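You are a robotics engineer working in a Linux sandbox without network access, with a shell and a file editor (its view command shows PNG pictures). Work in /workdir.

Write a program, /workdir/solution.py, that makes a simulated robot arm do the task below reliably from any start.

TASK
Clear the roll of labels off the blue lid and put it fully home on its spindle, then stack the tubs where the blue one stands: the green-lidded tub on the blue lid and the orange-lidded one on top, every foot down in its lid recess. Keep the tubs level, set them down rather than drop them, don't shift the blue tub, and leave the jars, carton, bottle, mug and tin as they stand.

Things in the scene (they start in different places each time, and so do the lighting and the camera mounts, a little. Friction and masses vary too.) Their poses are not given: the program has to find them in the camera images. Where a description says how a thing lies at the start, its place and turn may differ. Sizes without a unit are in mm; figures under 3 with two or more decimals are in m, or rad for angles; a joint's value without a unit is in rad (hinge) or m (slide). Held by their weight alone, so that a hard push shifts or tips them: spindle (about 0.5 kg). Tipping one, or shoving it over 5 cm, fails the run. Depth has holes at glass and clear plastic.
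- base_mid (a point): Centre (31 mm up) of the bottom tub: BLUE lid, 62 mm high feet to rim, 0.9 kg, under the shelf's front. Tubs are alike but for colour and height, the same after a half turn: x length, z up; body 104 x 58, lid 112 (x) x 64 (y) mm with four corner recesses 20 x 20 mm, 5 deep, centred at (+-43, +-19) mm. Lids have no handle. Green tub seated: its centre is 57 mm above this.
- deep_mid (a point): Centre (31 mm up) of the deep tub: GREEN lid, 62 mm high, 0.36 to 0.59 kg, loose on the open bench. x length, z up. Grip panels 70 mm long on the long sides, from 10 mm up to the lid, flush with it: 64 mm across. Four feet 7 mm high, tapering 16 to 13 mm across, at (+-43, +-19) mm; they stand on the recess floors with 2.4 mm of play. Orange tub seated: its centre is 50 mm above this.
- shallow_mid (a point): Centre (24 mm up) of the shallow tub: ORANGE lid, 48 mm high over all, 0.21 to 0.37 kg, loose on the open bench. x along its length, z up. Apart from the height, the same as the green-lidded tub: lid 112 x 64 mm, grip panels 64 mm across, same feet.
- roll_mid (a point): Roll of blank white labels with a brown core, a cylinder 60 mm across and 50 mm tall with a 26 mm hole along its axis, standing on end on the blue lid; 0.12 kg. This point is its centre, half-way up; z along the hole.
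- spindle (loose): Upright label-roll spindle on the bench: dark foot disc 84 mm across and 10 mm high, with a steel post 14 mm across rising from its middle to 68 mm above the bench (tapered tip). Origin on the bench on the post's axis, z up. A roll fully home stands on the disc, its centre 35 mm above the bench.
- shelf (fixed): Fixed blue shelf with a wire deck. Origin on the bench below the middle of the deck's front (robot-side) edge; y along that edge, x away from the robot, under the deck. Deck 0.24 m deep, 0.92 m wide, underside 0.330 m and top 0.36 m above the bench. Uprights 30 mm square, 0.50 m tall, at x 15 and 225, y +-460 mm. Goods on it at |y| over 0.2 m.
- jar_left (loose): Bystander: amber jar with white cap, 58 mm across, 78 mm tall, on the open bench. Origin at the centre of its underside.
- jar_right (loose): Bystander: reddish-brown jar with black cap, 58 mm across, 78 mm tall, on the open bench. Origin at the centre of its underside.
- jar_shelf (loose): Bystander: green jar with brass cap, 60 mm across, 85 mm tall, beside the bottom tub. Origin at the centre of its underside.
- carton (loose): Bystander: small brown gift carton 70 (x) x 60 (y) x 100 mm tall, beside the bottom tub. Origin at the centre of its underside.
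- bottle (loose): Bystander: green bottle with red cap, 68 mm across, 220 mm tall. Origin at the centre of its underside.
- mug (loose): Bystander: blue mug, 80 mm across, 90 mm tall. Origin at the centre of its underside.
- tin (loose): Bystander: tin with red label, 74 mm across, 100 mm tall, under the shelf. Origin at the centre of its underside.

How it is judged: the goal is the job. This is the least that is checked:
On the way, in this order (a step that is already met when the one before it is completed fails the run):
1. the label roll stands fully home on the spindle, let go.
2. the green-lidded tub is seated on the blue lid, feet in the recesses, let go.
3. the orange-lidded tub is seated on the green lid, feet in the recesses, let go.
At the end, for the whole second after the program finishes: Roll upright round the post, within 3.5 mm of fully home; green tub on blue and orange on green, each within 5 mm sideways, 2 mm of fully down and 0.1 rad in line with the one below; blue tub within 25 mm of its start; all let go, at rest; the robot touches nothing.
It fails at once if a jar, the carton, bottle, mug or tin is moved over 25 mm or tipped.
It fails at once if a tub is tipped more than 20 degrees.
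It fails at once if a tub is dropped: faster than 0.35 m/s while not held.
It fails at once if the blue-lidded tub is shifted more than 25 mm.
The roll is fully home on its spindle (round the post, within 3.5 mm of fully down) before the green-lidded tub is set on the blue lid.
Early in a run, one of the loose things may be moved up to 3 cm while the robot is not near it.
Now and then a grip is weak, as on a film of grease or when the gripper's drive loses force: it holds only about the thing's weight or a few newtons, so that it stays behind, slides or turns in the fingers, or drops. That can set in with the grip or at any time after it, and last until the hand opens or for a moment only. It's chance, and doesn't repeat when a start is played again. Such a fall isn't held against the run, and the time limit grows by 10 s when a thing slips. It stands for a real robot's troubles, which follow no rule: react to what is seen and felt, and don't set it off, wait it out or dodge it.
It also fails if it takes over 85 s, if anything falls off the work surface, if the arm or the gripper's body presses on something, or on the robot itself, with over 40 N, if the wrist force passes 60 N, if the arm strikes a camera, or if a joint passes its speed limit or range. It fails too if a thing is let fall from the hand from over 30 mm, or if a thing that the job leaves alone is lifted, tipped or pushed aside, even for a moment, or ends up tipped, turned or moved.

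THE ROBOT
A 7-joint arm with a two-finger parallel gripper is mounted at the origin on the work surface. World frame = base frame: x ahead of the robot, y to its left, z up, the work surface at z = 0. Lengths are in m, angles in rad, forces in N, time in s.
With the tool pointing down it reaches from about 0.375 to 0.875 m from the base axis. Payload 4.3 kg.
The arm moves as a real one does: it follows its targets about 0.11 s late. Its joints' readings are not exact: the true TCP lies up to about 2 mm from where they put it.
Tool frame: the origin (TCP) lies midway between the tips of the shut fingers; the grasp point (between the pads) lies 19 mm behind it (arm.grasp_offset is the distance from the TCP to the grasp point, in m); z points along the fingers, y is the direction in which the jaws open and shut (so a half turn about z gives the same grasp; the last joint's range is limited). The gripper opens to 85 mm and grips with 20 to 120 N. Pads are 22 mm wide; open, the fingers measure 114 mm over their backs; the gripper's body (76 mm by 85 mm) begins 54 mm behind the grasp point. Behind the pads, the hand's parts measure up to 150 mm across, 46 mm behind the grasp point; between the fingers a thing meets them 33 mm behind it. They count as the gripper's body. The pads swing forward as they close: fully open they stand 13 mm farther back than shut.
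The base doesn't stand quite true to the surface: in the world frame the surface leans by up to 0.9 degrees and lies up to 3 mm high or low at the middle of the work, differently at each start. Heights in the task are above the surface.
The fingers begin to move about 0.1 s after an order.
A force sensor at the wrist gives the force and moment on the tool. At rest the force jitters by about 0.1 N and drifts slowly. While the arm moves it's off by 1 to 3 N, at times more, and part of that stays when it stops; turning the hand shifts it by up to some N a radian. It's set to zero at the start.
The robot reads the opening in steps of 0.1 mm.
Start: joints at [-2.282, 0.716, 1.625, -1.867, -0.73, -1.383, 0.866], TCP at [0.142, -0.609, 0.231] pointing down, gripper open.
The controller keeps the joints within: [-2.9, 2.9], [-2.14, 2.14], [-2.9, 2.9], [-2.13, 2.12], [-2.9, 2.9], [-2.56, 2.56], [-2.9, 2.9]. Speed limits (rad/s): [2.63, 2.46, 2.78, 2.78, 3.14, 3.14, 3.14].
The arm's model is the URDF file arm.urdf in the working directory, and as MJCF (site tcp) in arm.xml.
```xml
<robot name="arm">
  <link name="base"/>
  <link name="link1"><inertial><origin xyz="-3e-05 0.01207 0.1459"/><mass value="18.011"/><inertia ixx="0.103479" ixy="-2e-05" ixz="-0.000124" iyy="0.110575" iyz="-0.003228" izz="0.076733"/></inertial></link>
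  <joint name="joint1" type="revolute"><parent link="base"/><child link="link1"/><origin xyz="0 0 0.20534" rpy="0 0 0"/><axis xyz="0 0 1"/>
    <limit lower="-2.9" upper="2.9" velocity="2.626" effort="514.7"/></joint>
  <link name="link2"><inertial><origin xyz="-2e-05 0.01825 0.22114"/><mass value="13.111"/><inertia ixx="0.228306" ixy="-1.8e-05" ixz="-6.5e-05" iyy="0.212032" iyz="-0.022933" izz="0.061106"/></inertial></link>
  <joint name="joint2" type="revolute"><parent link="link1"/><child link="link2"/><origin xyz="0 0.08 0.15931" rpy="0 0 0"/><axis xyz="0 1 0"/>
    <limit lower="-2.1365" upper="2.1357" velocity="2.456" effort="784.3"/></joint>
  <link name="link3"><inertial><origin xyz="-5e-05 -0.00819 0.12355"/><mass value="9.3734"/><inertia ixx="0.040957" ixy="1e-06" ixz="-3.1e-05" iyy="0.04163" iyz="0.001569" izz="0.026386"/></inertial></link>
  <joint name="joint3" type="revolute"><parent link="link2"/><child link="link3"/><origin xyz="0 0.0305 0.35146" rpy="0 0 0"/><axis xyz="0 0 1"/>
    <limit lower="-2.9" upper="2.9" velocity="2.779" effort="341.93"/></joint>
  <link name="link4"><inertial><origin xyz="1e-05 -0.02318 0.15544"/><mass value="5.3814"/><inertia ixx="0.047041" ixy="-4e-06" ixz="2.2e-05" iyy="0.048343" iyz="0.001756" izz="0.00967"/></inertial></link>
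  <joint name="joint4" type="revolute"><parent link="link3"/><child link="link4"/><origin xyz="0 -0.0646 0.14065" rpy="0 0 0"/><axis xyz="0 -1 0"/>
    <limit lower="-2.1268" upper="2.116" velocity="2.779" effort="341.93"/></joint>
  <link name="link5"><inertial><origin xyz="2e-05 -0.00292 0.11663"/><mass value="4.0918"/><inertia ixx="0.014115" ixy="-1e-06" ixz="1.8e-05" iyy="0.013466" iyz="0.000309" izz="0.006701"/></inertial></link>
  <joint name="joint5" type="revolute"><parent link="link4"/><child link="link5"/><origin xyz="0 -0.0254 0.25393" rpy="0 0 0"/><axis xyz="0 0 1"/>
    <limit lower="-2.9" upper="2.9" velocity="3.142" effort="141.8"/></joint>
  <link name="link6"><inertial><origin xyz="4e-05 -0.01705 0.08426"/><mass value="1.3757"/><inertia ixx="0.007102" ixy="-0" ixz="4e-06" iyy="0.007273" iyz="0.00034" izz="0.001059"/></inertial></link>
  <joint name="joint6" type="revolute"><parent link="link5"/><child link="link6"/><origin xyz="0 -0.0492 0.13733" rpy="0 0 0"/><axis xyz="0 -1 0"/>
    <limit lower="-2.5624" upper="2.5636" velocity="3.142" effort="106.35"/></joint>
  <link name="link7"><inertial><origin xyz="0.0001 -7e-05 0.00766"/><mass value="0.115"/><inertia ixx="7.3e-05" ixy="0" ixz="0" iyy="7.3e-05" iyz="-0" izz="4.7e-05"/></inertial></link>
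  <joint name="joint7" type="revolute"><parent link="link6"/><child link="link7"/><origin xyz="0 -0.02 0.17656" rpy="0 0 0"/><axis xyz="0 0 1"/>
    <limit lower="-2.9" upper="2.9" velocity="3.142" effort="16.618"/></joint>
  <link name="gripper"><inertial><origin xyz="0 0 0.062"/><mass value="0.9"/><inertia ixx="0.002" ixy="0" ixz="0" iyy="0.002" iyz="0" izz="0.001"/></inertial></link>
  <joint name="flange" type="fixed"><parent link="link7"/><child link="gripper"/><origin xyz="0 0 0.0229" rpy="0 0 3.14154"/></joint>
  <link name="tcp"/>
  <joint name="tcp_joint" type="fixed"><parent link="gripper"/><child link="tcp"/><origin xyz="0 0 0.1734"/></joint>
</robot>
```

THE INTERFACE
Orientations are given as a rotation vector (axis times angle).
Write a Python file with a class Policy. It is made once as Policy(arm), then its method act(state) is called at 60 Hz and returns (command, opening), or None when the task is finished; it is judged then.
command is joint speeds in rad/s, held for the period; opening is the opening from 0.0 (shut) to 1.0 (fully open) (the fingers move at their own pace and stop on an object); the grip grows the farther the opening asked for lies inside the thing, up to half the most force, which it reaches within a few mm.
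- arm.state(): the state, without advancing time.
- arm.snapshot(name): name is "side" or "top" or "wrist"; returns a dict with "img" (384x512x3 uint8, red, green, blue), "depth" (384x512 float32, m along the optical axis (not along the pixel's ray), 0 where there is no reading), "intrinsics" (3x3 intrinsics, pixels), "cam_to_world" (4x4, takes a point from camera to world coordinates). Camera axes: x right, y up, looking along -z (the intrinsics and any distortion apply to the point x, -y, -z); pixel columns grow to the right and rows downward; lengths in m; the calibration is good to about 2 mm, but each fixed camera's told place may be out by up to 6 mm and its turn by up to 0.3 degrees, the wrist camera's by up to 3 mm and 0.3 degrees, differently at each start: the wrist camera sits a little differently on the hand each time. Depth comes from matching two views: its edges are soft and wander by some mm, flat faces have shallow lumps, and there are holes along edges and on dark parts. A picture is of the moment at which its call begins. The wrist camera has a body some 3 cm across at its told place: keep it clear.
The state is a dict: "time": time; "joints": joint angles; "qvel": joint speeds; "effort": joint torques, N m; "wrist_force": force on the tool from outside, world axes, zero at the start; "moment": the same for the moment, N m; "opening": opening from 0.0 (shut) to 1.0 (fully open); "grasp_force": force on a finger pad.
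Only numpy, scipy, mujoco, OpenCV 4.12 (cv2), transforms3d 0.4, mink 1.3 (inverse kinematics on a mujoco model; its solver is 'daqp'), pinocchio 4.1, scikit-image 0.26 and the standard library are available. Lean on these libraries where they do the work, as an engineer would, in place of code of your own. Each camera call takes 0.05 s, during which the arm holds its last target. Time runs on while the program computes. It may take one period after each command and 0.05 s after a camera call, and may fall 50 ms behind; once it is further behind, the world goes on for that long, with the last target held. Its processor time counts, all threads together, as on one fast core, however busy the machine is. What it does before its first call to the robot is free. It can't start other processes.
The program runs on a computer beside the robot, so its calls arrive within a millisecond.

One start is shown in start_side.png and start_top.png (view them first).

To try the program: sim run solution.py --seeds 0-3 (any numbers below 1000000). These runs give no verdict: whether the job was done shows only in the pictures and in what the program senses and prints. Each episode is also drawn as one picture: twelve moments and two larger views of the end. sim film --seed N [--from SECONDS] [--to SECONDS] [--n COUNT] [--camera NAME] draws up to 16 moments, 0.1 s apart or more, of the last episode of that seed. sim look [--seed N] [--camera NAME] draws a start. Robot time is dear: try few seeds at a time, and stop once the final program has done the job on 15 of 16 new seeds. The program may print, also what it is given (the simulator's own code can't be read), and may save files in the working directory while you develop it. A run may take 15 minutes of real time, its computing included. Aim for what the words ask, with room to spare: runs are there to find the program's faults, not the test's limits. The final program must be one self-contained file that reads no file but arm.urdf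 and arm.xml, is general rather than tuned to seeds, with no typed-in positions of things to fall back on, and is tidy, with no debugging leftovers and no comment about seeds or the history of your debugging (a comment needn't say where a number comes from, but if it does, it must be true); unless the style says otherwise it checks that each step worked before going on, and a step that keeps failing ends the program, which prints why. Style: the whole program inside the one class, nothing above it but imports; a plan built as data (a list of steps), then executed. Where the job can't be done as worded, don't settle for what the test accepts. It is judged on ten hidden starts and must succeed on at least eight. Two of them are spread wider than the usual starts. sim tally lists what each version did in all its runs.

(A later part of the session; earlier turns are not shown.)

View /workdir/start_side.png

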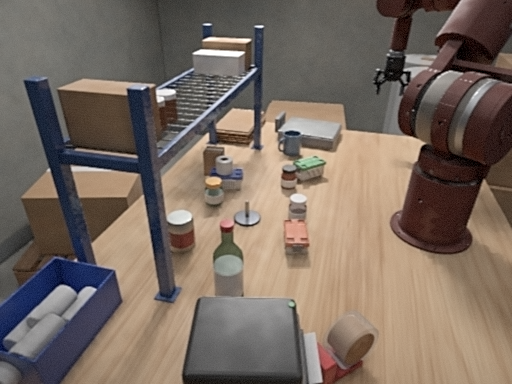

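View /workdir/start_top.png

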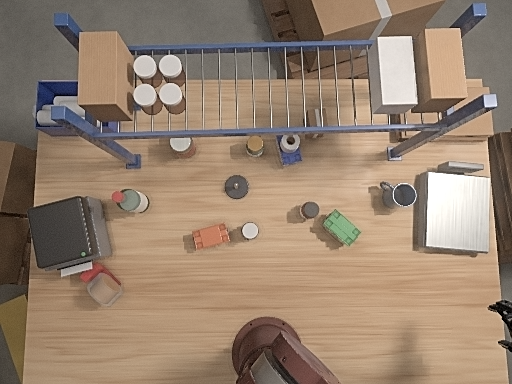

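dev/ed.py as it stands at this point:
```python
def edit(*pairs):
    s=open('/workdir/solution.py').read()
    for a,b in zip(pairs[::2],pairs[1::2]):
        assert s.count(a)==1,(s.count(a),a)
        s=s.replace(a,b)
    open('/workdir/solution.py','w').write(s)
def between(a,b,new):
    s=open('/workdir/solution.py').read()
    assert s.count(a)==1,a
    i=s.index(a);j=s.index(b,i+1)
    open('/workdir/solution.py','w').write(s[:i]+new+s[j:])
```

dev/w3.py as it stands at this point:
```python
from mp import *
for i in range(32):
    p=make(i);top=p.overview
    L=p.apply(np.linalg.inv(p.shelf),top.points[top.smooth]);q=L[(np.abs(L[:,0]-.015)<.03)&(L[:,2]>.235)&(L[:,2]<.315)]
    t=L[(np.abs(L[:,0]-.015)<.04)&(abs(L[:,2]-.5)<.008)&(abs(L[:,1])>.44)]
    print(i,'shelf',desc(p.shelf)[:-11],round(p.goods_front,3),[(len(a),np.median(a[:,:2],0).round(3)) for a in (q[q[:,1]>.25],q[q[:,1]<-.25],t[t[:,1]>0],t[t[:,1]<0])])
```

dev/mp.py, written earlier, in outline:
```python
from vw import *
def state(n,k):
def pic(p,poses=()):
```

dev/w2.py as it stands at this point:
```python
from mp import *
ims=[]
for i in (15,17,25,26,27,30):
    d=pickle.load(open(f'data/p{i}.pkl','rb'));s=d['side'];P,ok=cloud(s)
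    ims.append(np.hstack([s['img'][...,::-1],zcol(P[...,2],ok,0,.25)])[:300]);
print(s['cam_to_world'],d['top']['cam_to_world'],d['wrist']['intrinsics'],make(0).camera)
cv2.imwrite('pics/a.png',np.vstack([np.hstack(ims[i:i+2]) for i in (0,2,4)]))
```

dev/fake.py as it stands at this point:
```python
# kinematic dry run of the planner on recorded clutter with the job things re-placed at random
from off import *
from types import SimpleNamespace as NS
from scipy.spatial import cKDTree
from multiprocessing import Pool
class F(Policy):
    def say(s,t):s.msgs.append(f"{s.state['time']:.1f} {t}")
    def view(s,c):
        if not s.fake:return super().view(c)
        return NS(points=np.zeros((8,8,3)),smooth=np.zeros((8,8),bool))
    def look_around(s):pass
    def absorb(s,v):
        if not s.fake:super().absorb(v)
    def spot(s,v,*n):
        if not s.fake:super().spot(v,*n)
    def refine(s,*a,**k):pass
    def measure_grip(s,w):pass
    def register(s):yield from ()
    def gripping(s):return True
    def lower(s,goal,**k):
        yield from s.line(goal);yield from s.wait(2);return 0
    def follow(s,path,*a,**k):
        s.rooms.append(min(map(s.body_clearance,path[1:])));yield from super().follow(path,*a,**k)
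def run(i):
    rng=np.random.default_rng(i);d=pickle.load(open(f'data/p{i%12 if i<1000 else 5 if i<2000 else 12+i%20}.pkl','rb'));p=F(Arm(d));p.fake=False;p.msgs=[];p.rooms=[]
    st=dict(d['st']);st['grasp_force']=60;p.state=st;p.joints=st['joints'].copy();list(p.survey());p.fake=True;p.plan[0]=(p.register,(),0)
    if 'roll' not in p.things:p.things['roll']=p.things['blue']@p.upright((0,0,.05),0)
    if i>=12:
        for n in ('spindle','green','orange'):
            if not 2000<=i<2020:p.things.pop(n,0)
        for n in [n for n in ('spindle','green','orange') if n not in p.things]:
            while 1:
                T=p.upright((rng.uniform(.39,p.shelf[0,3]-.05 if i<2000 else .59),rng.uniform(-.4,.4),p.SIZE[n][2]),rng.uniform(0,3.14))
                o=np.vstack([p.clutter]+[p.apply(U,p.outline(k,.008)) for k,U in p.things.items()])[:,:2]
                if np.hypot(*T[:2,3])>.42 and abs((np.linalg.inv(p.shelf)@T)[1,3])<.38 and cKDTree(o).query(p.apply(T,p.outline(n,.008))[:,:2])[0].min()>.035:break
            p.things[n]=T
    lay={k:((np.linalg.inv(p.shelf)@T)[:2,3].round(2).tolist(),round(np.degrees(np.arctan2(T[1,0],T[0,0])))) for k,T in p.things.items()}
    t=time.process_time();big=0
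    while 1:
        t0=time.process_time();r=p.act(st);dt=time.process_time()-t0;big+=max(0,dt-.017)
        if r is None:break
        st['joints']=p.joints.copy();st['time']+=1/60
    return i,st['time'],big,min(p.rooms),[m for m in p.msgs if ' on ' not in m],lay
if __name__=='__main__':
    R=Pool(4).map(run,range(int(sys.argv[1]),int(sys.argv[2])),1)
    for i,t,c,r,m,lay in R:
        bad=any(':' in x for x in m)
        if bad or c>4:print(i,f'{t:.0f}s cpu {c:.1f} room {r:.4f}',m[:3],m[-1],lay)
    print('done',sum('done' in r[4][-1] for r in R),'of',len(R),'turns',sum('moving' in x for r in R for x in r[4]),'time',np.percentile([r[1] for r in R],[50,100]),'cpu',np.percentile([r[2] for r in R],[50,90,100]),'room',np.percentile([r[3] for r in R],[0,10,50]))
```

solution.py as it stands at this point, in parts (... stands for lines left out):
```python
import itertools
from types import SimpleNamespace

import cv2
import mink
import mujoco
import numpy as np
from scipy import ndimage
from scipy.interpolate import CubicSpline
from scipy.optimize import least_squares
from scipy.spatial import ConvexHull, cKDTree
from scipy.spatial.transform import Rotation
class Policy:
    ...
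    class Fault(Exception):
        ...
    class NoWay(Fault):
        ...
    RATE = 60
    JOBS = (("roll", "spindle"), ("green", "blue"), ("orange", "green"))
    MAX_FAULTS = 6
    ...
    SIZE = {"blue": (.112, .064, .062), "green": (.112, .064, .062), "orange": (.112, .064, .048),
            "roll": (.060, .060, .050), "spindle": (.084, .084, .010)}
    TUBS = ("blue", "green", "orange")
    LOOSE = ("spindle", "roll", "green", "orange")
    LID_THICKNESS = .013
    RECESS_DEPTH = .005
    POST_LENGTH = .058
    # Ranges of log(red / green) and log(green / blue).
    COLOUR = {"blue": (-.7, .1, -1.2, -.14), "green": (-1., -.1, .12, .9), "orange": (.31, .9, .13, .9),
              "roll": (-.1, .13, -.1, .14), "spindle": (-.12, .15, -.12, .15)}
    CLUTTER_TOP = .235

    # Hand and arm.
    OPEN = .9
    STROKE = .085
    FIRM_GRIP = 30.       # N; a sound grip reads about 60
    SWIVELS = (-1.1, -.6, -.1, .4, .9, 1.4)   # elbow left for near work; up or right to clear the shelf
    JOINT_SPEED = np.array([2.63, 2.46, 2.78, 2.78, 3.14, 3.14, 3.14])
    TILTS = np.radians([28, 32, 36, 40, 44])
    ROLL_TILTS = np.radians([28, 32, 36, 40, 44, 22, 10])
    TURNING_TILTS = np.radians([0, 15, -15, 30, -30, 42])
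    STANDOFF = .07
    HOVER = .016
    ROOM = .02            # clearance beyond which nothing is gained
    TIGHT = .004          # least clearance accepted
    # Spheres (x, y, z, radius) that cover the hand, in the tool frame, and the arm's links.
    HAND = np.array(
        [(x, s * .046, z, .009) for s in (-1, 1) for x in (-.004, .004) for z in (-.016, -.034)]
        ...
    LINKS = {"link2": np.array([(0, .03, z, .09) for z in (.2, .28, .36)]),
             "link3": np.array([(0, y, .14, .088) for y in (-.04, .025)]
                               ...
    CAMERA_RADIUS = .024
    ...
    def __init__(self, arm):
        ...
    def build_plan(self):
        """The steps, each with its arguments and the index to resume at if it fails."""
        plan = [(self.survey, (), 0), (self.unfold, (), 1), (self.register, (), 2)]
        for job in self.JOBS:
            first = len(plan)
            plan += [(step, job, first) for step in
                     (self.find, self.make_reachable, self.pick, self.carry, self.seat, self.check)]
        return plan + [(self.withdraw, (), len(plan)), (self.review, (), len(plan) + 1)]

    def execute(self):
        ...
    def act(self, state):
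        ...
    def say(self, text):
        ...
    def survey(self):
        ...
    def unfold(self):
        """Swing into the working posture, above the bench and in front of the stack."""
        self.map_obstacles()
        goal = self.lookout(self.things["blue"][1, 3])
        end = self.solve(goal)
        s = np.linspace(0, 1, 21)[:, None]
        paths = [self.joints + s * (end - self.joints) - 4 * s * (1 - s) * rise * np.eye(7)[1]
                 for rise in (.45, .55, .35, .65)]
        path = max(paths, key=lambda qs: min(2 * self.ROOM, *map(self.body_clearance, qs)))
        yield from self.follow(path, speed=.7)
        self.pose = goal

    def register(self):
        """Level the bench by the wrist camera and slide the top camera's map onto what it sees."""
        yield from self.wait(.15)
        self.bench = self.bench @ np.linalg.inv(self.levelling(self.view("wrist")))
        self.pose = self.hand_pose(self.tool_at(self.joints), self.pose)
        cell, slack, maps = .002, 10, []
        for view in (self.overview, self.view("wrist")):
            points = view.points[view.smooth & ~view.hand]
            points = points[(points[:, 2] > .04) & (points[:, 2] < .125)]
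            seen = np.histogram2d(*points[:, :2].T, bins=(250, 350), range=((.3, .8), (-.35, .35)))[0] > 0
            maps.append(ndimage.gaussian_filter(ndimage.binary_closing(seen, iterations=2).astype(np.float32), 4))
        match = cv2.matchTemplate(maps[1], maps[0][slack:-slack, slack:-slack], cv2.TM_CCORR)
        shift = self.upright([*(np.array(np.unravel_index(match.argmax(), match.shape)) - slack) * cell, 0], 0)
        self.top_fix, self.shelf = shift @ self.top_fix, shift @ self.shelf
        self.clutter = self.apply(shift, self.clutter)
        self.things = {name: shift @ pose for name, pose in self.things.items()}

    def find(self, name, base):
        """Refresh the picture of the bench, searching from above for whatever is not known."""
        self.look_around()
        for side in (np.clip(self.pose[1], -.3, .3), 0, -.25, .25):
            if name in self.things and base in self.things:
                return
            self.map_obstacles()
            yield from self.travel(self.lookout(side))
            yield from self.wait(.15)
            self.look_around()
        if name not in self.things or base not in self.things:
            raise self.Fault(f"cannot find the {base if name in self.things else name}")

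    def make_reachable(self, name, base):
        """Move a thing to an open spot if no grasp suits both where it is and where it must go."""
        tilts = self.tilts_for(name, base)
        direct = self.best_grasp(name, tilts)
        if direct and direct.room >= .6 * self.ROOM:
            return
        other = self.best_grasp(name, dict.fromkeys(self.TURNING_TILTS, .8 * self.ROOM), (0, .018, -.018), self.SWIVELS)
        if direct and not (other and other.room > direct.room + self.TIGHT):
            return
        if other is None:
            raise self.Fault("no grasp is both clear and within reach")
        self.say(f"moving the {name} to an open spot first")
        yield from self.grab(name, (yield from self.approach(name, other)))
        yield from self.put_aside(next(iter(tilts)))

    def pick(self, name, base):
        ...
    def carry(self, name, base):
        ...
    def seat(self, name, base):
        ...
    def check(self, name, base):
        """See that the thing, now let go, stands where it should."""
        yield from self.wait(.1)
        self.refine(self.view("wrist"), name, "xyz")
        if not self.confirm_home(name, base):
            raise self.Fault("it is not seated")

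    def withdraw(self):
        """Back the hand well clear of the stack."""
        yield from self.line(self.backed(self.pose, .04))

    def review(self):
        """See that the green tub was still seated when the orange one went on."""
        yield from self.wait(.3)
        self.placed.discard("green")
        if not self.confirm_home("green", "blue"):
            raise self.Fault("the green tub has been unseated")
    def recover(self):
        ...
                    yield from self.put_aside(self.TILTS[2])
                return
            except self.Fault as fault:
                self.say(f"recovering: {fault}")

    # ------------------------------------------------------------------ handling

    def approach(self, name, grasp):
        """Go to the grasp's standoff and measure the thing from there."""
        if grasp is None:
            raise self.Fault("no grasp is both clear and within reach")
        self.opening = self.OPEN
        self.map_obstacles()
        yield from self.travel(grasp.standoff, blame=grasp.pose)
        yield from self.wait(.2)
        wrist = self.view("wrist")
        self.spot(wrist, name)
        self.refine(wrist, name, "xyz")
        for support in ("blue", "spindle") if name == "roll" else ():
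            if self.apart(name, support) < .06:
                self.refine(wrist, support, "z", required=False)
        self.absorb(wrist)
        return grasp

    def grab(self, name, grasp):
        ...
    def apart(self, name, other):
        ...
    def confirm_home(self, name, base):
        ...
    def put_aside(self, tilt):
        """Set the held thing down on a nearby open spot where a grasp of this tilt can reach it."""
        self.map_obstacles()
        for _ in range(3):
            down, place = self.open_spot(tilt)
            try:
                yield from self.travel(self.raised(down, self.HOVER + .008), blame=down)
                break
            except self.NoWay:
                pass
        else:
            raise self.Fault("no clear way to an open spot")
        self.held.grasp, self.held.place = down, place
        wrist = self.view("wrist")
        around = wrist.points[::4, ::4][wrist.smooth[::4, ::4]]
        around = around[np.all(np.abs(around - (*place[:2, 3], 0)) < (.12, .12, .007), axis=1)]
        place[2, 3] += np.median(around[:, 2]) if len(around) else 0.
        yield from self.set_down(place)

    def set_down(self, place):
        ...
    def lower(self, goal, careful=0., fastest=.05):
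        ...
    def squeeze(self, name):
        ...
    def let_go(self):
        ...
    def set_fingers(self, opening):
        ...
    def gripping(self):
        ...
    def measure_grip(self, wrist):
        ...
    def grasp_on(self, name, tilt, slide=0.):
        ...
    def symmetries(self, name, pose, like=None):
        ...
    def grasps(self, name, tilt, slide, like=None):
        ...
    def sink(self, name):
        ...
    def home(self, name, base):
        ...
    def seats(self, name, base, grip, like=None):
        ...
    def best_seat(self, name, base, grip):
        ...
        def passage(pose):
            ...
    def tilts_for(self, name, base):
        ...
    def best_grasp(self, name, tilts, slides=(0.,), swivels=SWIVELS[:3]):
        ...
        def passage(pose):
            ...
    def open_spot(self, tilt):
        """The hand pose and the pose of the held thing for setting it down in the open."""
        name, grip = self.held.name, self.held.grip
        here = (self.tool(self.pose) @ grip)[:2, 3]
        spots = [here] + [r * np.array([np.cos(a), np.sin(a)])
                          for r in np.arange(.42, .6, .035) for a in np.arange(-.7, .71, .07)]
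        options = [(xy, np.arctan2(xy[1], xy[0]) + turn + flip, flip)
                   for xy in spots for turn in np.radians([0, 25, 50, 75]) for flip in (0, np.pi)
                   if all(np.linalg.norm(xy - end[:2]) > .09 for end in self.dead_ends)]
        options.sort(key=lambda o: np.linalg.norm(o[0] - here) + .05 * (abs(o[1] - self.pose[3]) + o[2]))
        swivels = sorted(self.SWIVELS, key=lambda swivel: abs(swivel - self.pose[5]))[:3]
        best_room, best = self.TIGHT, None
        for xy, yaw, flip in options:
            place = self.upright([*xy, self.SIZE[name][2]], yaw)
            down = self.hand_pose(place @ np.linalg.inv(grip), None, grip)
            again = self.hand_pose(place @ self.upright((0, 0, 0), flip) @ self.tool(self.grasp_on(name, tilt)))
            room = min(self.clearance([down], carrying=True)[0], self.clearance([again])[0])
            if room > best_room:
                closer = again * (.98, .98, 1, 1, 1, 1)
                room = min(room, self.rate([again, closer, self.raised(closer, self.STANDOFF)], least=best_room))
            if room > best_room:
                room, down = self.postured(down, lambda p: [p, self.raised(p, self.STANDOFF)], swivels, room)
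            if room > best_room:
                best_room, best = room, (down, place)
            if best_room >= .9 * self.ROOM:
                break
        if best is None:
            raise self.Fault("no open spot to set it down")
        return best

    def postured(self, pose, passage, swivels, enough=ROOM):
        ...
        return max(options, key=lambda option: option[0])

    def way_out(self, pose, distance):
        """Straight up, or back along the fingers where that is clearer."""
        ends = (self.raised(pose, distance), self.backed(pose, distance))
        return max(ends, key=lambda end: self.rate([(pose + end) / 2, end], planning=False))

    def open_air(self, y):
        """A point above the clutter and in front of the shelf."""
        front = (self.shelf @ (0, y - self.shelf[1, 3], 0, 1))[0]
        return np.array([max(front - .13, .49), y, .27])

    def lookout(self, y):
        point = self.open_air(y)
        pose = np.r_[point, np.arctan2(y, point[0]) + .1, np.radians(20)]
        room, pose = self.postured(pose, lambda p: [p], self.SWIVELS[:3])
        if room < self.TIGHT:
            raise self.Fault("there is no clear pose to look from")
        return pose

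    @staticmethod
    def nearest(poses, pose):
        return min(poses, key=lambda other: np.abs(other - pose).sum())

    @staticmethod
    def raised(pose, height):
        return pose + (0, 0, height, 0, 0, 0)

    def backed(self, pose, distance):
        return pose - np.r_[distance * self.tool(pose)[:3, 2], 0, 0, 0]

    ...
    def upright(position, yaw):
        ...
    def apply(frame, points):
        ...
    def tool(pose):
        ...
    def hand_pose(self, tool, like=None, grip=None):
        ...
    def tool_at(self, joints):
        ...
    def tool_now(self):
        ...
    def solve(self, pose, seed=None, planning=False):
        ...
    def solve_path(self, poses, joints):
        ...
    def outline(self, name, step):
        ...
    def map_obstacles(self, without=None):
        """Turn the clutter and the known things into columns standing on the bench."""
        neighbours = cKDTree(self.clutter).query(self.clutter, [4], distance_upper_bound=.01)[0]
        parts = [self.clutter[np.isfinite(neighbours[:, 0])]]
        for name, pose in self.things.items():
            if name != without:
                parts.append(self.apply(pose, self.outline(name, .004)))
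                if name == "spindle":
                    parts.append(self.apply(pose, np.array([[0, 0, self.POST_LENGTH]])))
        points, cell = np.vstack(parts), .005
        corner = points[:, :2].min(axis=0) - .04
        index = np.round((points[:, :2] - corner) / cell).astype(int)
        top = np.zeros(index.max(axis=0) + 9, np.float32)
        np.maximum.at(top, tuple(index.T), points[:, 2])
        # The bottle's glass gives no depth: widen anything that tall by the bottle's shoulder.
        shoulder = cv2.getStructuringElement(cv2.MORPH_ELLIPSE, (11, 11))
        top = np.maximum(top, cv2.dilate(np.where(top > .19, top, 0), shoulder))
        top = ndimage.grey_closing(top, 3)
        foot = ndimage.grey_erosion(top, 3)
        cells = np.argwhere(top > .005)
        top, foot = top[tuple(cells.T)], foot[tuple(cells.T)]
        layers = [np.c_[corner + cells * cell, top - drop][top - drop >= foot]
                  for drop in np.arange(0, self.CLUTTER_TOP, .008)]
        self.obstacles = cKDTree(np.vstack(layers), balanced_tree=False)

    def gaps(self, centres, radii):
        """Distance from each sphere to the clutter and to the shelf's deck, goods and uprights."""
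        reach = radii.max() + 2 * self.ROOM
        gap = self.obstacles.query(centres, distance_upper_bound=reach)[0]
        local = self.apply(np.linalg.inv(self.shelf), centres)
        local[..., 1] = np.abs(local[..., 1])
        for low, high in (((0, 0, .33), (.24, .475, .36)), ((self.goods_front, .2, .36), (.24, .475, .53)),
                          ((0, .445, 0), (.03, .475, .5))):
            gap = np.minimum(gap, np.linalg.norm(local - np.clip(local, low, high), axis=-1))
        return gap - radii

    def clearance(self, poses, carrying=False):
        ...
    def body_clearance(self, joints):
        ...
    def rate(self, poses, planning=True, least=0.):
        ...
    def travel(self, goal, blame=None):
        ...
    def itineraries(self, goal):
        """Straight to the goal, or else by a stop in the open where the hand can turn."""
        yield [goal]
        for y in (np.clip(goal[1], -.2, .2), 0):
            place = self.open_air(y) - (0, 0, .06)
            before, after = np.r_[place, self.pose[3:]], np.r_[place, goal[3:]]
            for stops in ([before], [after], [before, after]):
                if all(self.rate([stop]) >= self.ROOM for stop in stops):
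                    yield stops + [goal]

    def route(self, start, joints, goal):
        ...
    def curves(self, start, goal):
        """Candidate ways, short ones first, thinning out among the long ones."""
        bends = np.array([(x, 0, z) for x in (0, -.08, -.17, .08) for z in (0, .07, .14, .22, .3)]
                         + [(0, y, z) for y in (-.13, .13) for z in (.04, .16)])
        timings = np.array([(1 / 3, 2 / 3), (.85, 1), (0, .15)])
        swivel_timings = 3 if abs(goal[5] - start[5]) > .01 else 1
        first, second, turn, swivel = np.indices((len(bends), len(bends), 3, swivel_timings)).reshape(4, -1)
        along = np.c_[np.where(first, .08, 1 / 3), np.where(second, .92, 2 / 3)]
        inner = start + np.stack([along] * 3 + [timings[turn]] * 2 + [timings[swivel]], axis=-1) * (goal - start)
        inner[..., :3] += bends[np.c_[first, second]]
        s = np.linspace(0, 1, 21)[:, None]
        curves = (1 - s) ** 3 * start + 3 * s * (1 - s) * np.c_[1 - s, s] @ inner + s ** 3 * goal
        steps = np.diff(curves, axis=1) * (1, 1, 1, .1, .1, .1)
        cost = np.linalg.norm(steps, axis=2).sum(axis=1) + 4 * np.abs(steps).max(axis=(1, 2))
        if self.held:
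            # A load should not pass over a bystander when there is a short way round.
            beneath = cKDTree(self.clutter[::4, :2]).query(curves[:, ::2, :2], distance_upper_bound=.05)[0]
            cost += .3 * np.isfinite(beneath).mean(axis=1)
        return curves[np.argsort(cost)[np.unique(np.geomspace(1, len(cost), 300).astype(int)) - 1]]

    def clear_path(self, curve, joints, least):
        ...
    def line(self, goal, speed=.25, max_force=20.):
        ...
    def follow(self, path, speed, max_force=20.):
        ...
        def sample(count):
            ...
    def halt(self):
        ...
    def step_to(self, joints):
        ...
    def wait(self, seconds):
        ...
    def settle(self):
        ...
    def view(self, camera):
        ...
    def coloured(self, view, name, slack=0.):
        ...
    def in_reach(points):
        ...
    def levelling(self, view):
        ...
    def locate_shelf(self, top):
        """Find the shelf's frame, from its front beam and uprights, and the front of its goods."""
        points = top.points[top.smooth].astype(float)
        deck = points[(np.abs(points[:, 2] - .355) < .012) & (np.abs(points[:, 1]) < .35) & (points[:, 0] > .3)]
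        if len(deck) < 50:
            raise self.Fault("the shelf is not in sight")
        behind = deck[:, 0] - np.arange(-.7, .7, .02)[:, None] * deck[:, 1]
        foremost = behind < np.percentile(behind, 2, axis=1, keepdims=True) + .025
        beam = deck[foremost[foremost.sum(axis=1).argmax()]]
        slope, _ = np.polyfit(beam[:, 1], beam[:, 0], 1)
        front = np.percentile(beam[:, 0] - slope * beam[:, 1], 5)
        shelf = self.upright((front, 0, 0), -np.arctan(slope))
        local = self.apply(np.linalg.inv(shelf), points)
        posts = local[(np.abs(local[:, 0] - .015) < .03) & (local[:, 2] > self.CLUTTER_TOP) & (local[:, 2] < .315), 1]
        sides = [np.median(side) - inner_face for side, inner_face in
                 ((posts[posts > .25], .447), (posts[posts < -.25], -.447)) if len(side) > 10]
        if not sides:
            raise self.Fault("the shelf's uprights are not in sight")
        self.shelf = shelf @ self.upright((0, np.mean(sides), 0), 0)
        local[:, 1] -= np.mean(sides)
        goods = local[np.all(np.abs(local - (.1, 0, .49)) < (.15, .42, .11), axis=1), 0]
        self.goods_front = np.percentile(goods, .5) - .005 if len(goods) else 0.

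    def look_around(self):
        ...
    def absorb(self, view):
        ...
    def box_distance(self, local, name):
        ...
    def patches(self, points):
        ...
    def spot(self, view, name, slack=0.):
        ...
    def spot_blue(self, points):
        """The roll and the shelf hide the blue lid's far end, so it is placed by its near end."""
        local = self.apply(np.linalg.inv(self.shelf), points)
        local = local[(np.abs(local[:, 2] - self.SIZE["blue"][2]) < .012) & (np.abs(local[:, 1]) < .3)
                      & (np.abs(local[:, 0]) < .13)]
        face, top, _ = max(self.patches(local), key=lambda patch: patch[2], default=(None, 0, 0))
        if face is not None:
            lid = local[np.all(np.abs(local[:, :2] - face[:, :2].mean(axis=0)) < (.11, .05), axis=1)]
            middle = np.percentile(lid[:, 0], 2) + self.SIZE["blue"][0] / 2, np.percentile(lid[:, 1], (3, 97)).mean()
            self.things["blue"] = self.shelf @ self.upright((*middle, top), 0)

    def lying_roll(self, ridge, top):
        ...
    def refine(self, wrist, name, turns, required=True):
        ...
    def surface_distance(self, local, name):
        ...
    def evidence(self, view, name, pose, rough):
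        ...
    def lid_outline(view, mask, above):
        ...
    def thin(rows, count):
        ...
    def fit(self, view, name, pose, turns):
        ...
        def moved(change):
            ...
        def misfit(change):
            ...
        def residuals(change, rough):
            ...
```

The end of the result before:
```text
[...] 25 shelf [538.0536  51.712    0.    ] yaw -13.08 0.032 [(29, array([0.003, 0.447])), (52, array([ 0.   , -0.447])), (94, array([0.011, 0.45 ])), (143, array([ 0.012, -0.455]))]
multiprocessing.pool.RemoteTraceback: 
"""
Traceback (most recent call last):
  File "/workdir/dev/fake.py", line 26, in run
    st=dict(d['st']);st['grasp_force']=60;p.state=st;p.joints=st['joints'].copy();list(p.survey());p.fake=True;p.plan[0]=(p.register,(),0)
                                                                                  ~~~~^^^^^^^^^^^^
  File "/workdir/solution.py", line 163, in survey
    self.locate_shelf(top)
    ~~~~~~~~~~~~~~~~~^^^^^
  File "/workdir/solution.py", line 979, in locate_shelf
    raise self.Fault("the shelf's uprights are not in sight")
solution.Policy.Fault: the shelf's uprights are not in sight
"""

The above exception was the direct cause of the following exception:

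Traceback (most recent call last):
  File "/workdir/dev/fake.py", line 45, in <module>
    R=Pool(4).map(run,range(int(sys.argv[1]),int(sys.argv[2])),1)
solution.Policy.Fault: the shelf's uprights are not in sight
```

```bash
cd /workdir/dev; python - <<'E'
from ed import *
between('''        posts = local[(np.abs''','''        if not sides''','''        tops = local[(np.abs(local[:, 0] - .005) < .02) & (np.abs(local[:, 2] - .5) < .01), 1]
        sides = [np.median(side) - centre for side, centre in
                 ((tops[tops > .25], .46), (tops[tops < -.25], -.46)) if len(side) > 10]
''')
E
python w3.py 2>/dev/null | cut -c1-170| tail -14; OMP_NUM_THREADS=1 OPENBLAS_NUM_THREADS=1 timeout 1800 python fake.py 2000 2020
```

```text
18 shelf [535.5535  80.8469   0.    ] yaw -16.33 0.032 [(9, array([0.005, 0.447])), (12, array([ 0.001, -0.447])), (107, array([0.012, 0.454])), (157, array([ 0.008, -0.4
19 shelf [527.0401  13.1935   0.    ] yaw -6.74 0.033 [(38, array([0.003, 0.449])), (25, array([ 0.002, -0.443])), (130, array([0.012, 0.453])), (150, array([ 0.011, -0.4
20 shelf [538.334    8.6497   0.    ] yaw 1.88 0.032 [(27, array([0.   , 0.446])), (30, array([ 0.002, -0.448])), (136, array([0.012, 0.454])), (167, array([ 0.013, -0.45
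21 shelf [556.9139  -3.1175   0.    ] yaw -11.04 0.032 [(51, array([0.003, 0.448])), (32, array([ 0.001, -0.444])), (139, array([0.012, 0.455])), (120, array([ 0.008, -0.
22 shelf [563.8026  27.6443   0.    ] yaw 11.59 0.033 [(57, array([0.001, 0.444])), (50, array([ 0.003, -0.446])), (129, array([0.011, 0.455])), (112, array([ 0.012, -0.4
23 shelf [572.0263 -34.3169   0.    ] yaw -14.30 0.032 [(45, array([0.   , 0.441])), (62, array([ 0.005, -0.452])), (125, array([0.012, 0.451])), (40, array([ 0.007, -0.4
24 shelf [539.8377  16.043    0.    ] yaw 9.42 0.032 [(35, array([-0.001,  0.447])), (20, array([ 0.005, -0.447])), (155, array([0.011, 0.454])), (90, array([ 0.011, -0.4
25 shelf [537.446   49.0964   0.    ] yaw -13.08 0.032 [(29, array([0.003, 0.45 ])), (52, array([ 0.   , -0.444])), (94, array([0.011, 0.453])), (143, array([ 0.012, -0.4
26 shelf [526.0998  26.0314   0.    ] yaw 10.14 0.031 [(9, array([0.001, 0.449])), (10, array([ 0.005, -0.449])), (155, array([0.01 , 0.454])), (119, array([ 0.009, -0.45
27 shelf [532.8372  18.0064   0.    ] yaw 18.44 0.032 [(18, array([0.004, 0.445])), (17, array([ 0.002, -0.445])), (136, array([0.012, 0.453])), (105, array([ 0.013, -0.4
28 shelf [536.51   -11.9695   0.    ] yaw 15.19 0.033 [(7, array([0.003, 0.446])), (19, array([ 0.002, -0.443])), (128, array([0.01 , 0.453])), (102, array([ 0.012, -0.45
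29 shelf [553.1285  50.4106   0.    ] yaw -12.45 0.032 [(57, array([0.002, 0.447])), (37, array([ 0.005, -0.446])), (106, array([0.011, 0.455])), (137, array([ 0.012, -0.
30 shelf [559.7829  49.9479   0.    ] yaw 18.66 0.033 [(30, array([0.002, 0.442])), (45, array([ 0.001, -0.444])), (140, array([0.012, 0.453])), (128, array([ 0.011, -0.4
31 shelf [562.0923  47.547    0.    ] yaw 16.58 0.032 [(20, array([0.006, 0.444])), (22, array([ 0.005, -0.448])), (148, array([0.01 , 0.454])), (112, array([ 0.011, -0.4
2003 15s cpu 1.8 room 0.0165 ['11.6 make_reachable green: no grasp is both clear and within reach', '12.1 make_reachable green: no grasp is both clear and within reach', '12.6 make_reachable green: no grasp is both clear and within reach'] 14.6 giving up: 'make_reachable green' keeps failing (no grasp is both clear and within reach) {'blue': ([0.03, 0.07], 13), 'spindle': ([-0.17, -0.29], 155), 'roll': ([0.01, 0.06], 106), 'orange': ([-0.1, 0.01], 128), 'green': ([0.0, -0.2], 93)}
2004 14s cpu 2.3 room 0.0147 ['10.7 make_reachable green: no grasp is both clear and within reach', '11.2 make_reachable green: no grasp is both clear and within reach', '11.7 make_reachable green: no grasp is both clear and within reach'] 13.7 giving up: 'make_reachable green' keeps failing (no grasp is both clear and within reach) {'blue': ([0.02, -0.04], -11), 'spindle': ([-0.13, 0.02], 91), 'roll': ([0.02, -0.05], 84), 'orange': ([-0.11, 0.31], 34), 'green': ([-0.0, 0.24], 59)}
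2006 51s cpu 5.6 room -0.0146 ['2.3 moving the roll to an open spot first', '31.1 moving the orange to an open spot first', '48.1 withdraw: the move is out of reach'] 51.1 giving up: 'withdraw' keeps failing (the move is out of reach) {'blue': ([0.03, -0.02], -16), 'spindle': ([-0.07, -0.15], 7), 'roll': ([0.01, -0.03], 77), 'green': ([-0.07, 0.22], 57), 'orange': ([-0.19, 0.16], 117)}
2008 41s cpu 4.9 room 0.0150 ['21.9 moving the orange to an open spot first', '40.9 done'] 40.9 done {'blue': ([0.03, -0.01], 2), 'spindle': ([-0.1, -0.3], 153), 'orange': ([-0.11, 0.09], 25), 'roll': ([0.03, -0.01], 2), 'green': ([-0.01, 0.34], 11)}
2014 32s cpu 4.3 room 0.0206 ['11.9 moving the green to an open spot first', '29.3 make_reachable orange: no grasp is both clear and within reach', '29.8 make_reachable orange: no grasp is both clear and within reach'] 32.3 giving up: 'make_reachable orange' keeps failing (no grasp is both clear and within reach) {'blue': ([0.02, 0.05], 10), 'spindle': ([-0.2, -0.33], 75), 'roll': ([0.01, 0.04], 88), 'green': ([-0.1, -0.05], 172), 'orange': ([-0.0, -0.27], 150)}
2015 50s cpu 4.6 room 0.0145 ['10.5 moving the green to an open spot first', '27.7 moving the orange to an open spot first', '49.6 done'] 49.6 done {'blue': ([0.03, 0.08], 18), 'spindle': ([-0.08, -0.06], 29), 'roll': ([0.01, 0.08], 110), 'green': ([-0.16, -0.25], 118), 'orange': ([-0.05, 0.23], 160)}
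2016 47s cpu 5.3 room 0.0133 ['12.0 moving the green to an open spot first', '30.3 moving the orange to an open spot first', '46.9 done'] 46.9 done {'blue': ([0.04, -0.09], 15), 'spindle': ([-0.08, 0.02], 145), 'green': ([-0.11, 0.27], 153), 'orange': ([-0.25, -0.27], 153), 'roll': ([0.04, -0.09], 15)}
2017 48s cpu 5.0 room 0.0193 ['11.6 moving the green to an open spot first', '30.7 moving the orange to an open spot first', '48.4 done'] 48.4 done {'blue': ([0.02, -0.06], -12), 'spindle': ([-0.14, 0.28], 13), 'roll': ([0.01, -0.07], 134), 'green': ([-0.12, -0.33], 177), 'orange': ([-0.13, 0.01], 33)}
2019 25s cpu 4.1 room 0.0154 ['22.0 make_reachable orange: no grasp is both clear and within reach', '22.5 make_reachable orange: no grasp is both clear and within reach', '23.0 make_reachable orange: no grasp is both clear and within reach'] 25.0 giving up: 'make_reachable orange' keeps failing (no grasp is both clear and within reach) {'blue': ([0.04, 0.06], 17), 'spindle': ([-0.06, 0.15], 2), 'green': ([-0.25, -0.4], 29), 'orange': ([-0.07, -0.08], 120), 'roll': ([0.04, 0.06], 17)}
done 15 of 20 turns 21 time [38.8833 51.15  ] cpu [3.3817 5.0146 5.6082] room [-0.0146  0.0053  0.0152]
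```

```bash
cd /workdir/dev; cat > w2.py <<'E'
from mp import *
ims=[]
for i,cam,z,cy in ((15,'top',.062,.3),(16,'top',.062,-.3),(17,'top',.01,.2),(18,'top',.048,-.2),(20,'top',.062,.25),(25,'top',.01,-.3),(26,'top',.048,.25),(16,'side',.062,-.3)):
    p=make(i);s=p.arm.d[cam];F=p.top_fix@s['cam_to_world']@np.diag([1.,-1,-1,1])
    r,c=np.indices((400,400));P=np.stack([.75-r*.001,cy+.2-c*.001,r*0+z],-1);q=p.apply(np.linalg.inv(F),P)@s['intrinsics'].T;q=(q[...,:2]/q[...,2:]).astype(np.float32)
    im=cv2.remap(s['img'][...,::-1],q,None,cv2.INTER_CUBIC)
    for k in range(0,400,50):
        cv2.putText(im,f'{.75-k*.001:.2f}',(0,k+4),0,.35,(0,255,255));cv2.putText(im,f'{cy+.2-k*.001:.2f}',(k-10,395),0,.35,(0,255,255))
        for j in range(0,400,50):cv2.circle(im,(j,k),1,(0,0,255),-1)
    cv2.putText(im,str(i),(360,20),0,.6,(0,255,255),2);ims.append(im)
cv2.imwrite('pics/a.png',np.vstack([np.hstack(ims[i:i+4]) for i in (0,4)]))
E
python w2.py
```

View /workdir/pics/a.png

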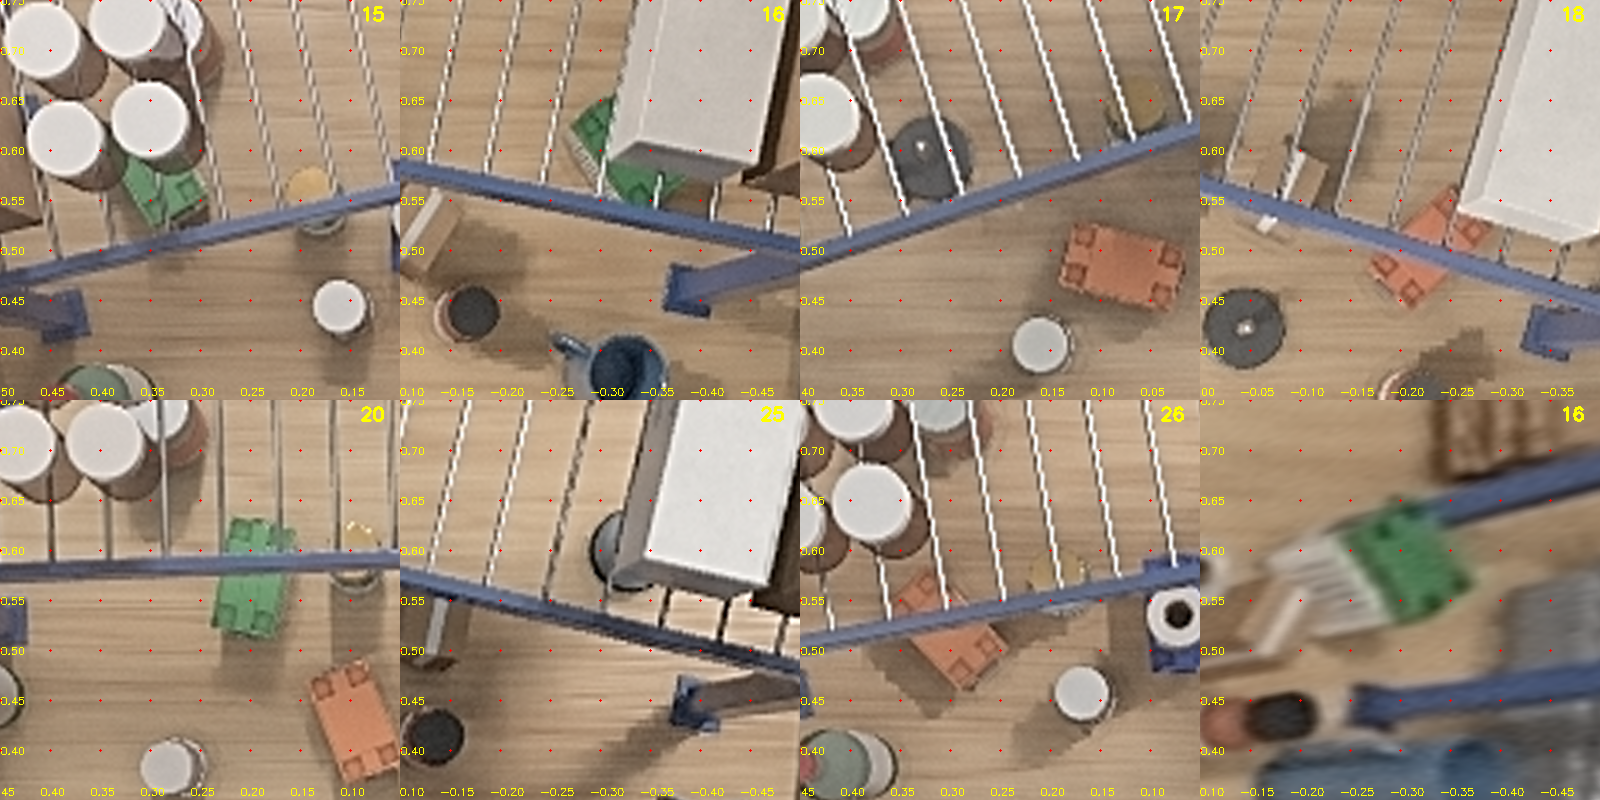

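```bash
cd /workdir/dev; cp ../solution.py v1.py; python - <<'E'
from ed import *
between('    def find(self, name, base):','    def make_reachable','''    def find(self, name, base):
        """Refresh the picture of the bench, looking under the shelf and searching where needed.

        The top camera cannot see what stands round a thing near the shelf, or under its goods."""
        self.look_around()
        for thing in (name, base):
            if thing in self.things and thing in self.LOOSE and thing not in self.placed:
                depth, side = self.on_shelf(self.things[thing][:3, 3])[:2]
                if depth > -self.BLIND_STRIP and abs(side - self.on_shelf(self.pose[:3])[1]) > .12:
                    yield from self.look_from(side)
        near_end = np.copysign(.28, self.shelf[1, 0])
        for side in (self.on_shelf(self.pose[:3])[1], near_end, 0, -near_end):
            if name in self.things and base in self.things:
                return
            yield from self.look_from(side)
        if name not in self.things or base not in self.things:
            raise self.Fault(f"cannot find the {base if name in self.things else name}")

''')
between('    def open_air(self, y):','    @staticmethod\n    def nearest','''    def lookouts(self, side):
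        """Clear hand poses from which the wrist camera sees the shelf's front at this place along it."""
        aim = self.apply(self.shelf, np.array([0, np.clip(side, -.33, .33), 0]))[:2]
        bearing = np.arctan2(aim[1], aim[0])
        for (height, tilt), turn, back in itertools.product(((.27, .35), (.27, .15), (.2, .35)),
                                                            (.1, .5, -.3, .9, -.7), (.13, .09)):
            heading = bearing + turn
            pose = np.r_[aim - back * np.array([np.cos(heading), np.sin(heading)]), height, heading, tilt]
            if self.clearance([pose])[0] >= self.ROOM:
                room, pose = self.postured(pose, lambda p: [p], self.SWIVELS[:4])
                if room >= self.ROOM:
                    yield pose

''')
edit('''    def approach(self, name, grasp):''','''    def look_from(self, side):
        """Go to a lookout at this place along the shelf, if one can be reached, and look around."""
        self.map_obstacles()
        for goal in itertools.islice(self.lookouts(side), 2):
            with contextlib.suppress(self.NoWay):
                yield from self.travel(goal)
                yield from self.wait(.15)
                return self.look_around()

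    def approach(self, name, grasp):''',
'import itertools\n','import contextlib\nimport itertools\n',
'''            try:
                yield from self.travel(self.raised(down, self.HOVER + .008), blame=down)
                break
            except self.NoWay:
                pass
''','''            with contextlib.suppress(self.NoWay):
                yield from self.travel(self.raised(down, self.HOVER + .008), blame=down)
                break
''',
'''    CLUTTER_TOP = .235
''','''    CLUTTER_TOP = .235
    BLIND_STRIP = .08     # a thing this near the shelf's front may have hidden neighbours
''',
'''        for y in (np.clip(goal[1], -.2, .2), 0):
            place = self.open_air(y) - (0, 0, .06)
''','''        for side in (np.clip(self.on_shelf(goal[:3])[1], -.2, .2), 0, np.copysign(.2, -self.shelf[1, 0])):
            place = self.apply(self.shelf, np.array([-.13, side, .21]))
            place[:2] *= max(1., .49 / np.linalg.norm(place[:2]))
''',
'''    @staticmethod
    def tool(pose):''','''    def on_shelf(self, points):
        """Points in the shelf's frame: depth behind its front edge, place along it, height."""
        return self.apply(np.linalg.inv(self.shelf), points)

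    @staticmethod
    def tool(pose):''',
'local = self.apply(np.linalg.inv(self.shelf), centres)','local = self.on_shelf(centres)',
'local = self.apply(np.linalg.inv(self.shelf), points)','local = self.on_shelf(points)',
'''        # The bottle's glass gives no depth: widen anything that tall by the bottle's shoulder.
        shoulder = cv2.getStructuringElement(cv2.MORPH_ELLIPSE, (11, 11))
        top = np.maximum(top, cv2.dilate(np.where(top > .19, top, 0), shoulder))
''','''        # The bottle's glass gives no depth: widen anything that tall, but for uprights, by its shoulder.
        local, caps = self.on_shelf(points), np.zeros_like(top)
        tall = (points[:, 2] > .19) & (np.hypot(local[:, 0] - .015, np.abs(local[:, 1]) - .46) > .04)
        np.maximum.at(caps, tuple(index[tall].T), points[tall, 2])
        top = np.maximum(top, cv2.dilate(caps, cv2.getStructuringElement(cv2.MORPH_ELLIPSE, (11, 11))))
''',
'''    def withdraw(self):
        """Back the hand well clear of the stack."""
        yield from self.line(self.backed(self.pose, .04))

''','',
'return plan + [(self.withdraw, (), len(plan)), (self.review, (), len(plan) + 1)]','return plan + [(self.review, (), len(plan))]',
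'''        spots = [here] + [r * np.array([np.cos(a), np.sin(a)])
                          for r in np.arange(.42, .6, .035) for a in np.arange(-.7, .71, .07)]
''','''        spots = [here] + [r * np.array([np.cos(a), np.sin(a)])
                          for r in np.arange(.42, .6, .035) for a in np.arange(-.7, .71, .07)]
        spots = [xy for xy in spots if self.on_shelf(np.r_[xy, 0])[0] < -self.BLIND_STRIP / 2]
''',
'[0, 15, -15, 30, -30, 42]','[0, 15, -15, 30, -30, 42, -42, 50]',
'[28, 32, 36, 40, 44, 22, 10]','[28, 32, 36, 40, 44, 22, 10, 50]',
)
between('''        goal = self.lookout(self.things["blue"]''','    def register','''        s = np.linspace(0, 1, 21)[:, None]
        for goal in self.lookouts(self.on_shelf(self.things["blue"][:3, 3])[1]):
            end = self.solve(goal)
            for rise in (.45, .55, .65, .35, .8):
                path = self.joints + s * (end - self.joints) - 4 * s * (1 - s) * rise * np.eye(7)[1]
                if all(self.body_clearance(joints) > .9 * self.ROOM for joints in path):
                    yield from self.follow(path, speed=.7)
                    self.pose = goal
                    return
        raise self.Fault("no clear way into the working posture")

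''')
s=open('fake.py').read()
s=s.replace("    if 'roll' not in p.things","""    H={12:('orange',.593,-.295,-31),15:('green',.585,.35,30),16:('green',.598,-.325,35),17:('spindle',.592,.27,0),18:('orange',.505,-.23,-42),20:('green',.573,.247,-6),25:('spindle',.6,-.33,0),26:('orange',.52,.25,42)}
    if i>=2000 and 12+i%20 in H:
        n,x,y,a=H[12+i%20];T=p.things[n]=p.upright((x,y,p.SIZE[n][2]),np.radians(a));p.clutter=p.clutter[p.box_distance(p.apply(np.linalg.inv(T),p.clutter),n)>.02]
    if 'roll' not in p.things""")
s=s.replace("s.rooms.append(min(map(s.body_clearance,path[1:])));","s.rooms.append(min(map(s.body_clearance,path[1:])));s.rooms[-1]<.002 and s.say(f'TIGHT: {s.rooms[-1]:.4f} '+'<'.join(f.name for f in __import__('traceback').extract_stack()[-2:-6:-1]));")
s=s.replace("if bad or c>4:","if bad or c>8:")
open('fake.py','w').write(s)
E
nproc; OMP_NUM_THREADS=1 OPENBLAS_NUM_THREADS=1 timeout 1800 python fake.py 2000 2020
```

```text
4
2003 17s cpu 2.3 room 0.0221 ['13.8 make_reachable green: no grasp is both clear and within reach', '14.3 make_reachable green: no grasp is both clear and within reach', '14.8 make_reachable green: no grasp is both clear and within reach'] 16.8 giving up: 'make_reachable green' keeps failing (no grasp is both clear and within reach) {'blue': ([0.03, 0.07], 13), 'spindle': ([-0.17, -0.29], 155), 'roll': ([0.01, 0.06], 106), 'orange': ([-0.1, 0.01], 128), 'green': ([0.13, 0.32], 30)}
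2004 17s cpu 1.8 room 0.0205 ['13.8 make_reachable green: no grasp is both clear and within reach', '14.3 make_reachable green: no grasp is both clear and within reach', '14.8 make_reachable green: no grasp is both clear and within reach'] 16.8 giving up: 'make_reachable green' keeps failing (no grasp is both clear and within reach) {'blue': ([0.02, -0.04], -11), 'spindle': ([-0.13, 0.02], 91), 'roll': ([0.02, -0.05], 84), 'orange': ([-0.11, 0.31], 34), 'green': ([0.13, -0.35], 35)}
2006 33s cpu 5.3 room 0.0122 ['2.1 moving the roll to an open spot first', '29.8 make_reachable orange: no grasp is both clear and within reach', '30.3 make_reachable orange: no grasp is both clear and within reach'] 32.8 giving up: 'make_reachable orange' keeps failing (no grasp is both clear and within reach) {'blue': ([0.03, -0.02], -16), 'spindle': ([-0.07, -0.15], 7), 'roll': ([0.01, -0.03], 77), 'green': ([-0.07, 0.22], 57), 'orange': ([0.06, -0.31], -42)}
2008 17s cpu 2.3 room 0.0166 ['13.8 make_reachable green: no grasp is both clear and within reach', '14.3 make_reachable green: no grasp is both clear and within reach', '14.8 make_reachable green: no grasp is both clear and within reach'] 16.8 giving up: 'make_reachable green' keeps failing (no grasp is both clear and within reach) {'blue': ([0.03, -0.01], 2), 'spindle': ([-0.1, -0.3], 153), 'orange': ([-0.11, 0.09], 25), 'green': ([0.04, 0.24], -6), 'roll': ([0.03, -0.01], 2)}
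2013 51s cpu 9.4 room 0.0186 ['3.4 moving the roll to an open spot first', '7.0 make_reachable roll: no open spot to set it down', '11.5 moving the roll to an open spot first'] 50.8 giving up: 'make_reachable roll' keeps failing (no open spot to set it down) {'blue': ([0.03, -0.05], -13), 'roll': ([0.02, -0.05], 71), 'green': ([-0.16, 0.3], 122), 'orange': ([-0.08, 0.02], 65), 'spindle': ([0.15, -0.36], 0)}
2014 33s cpu 3.7 room 0.0202 ['11.9 moving the green to an open spot first', '30.5 make_reachable orange: no grasp is both clear and within reach', '31.0 make_reachable orange: no grasp is both clear and within reach'] 33.5 giving up: 'make_reachable orange' keeps failing (no grasp is both clear and within reach) {'blue': ([0.02, 0.05], 10), 'spindle': ([-0.2, -0.33], 75), 'roll': ([0.01, 0.04], 88), 'green': ([-0.1, -0.05], 172), 'orange': ([0.03, 0.22], 42)}
2019 48s cpu 8.4 room 0.0053 ['23.3 moving the orange to an open spot first', '47.7 done'] 47.7 done {'blue': ([0.04, 0.06], 17), 'spindle': ([-0.06, 0.15], 2), 'green': ([-0.25, -0.4], 29), 'orange': ([-0.07, -0.08], 120), 'roll': ([0.04, 0.06], 17)}
done 14 of 20 turns 25 time [39.3667 53.2333] cpu [3.2803 6.3794 9.4041] room [0.0053 0.01   0.0179]
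```

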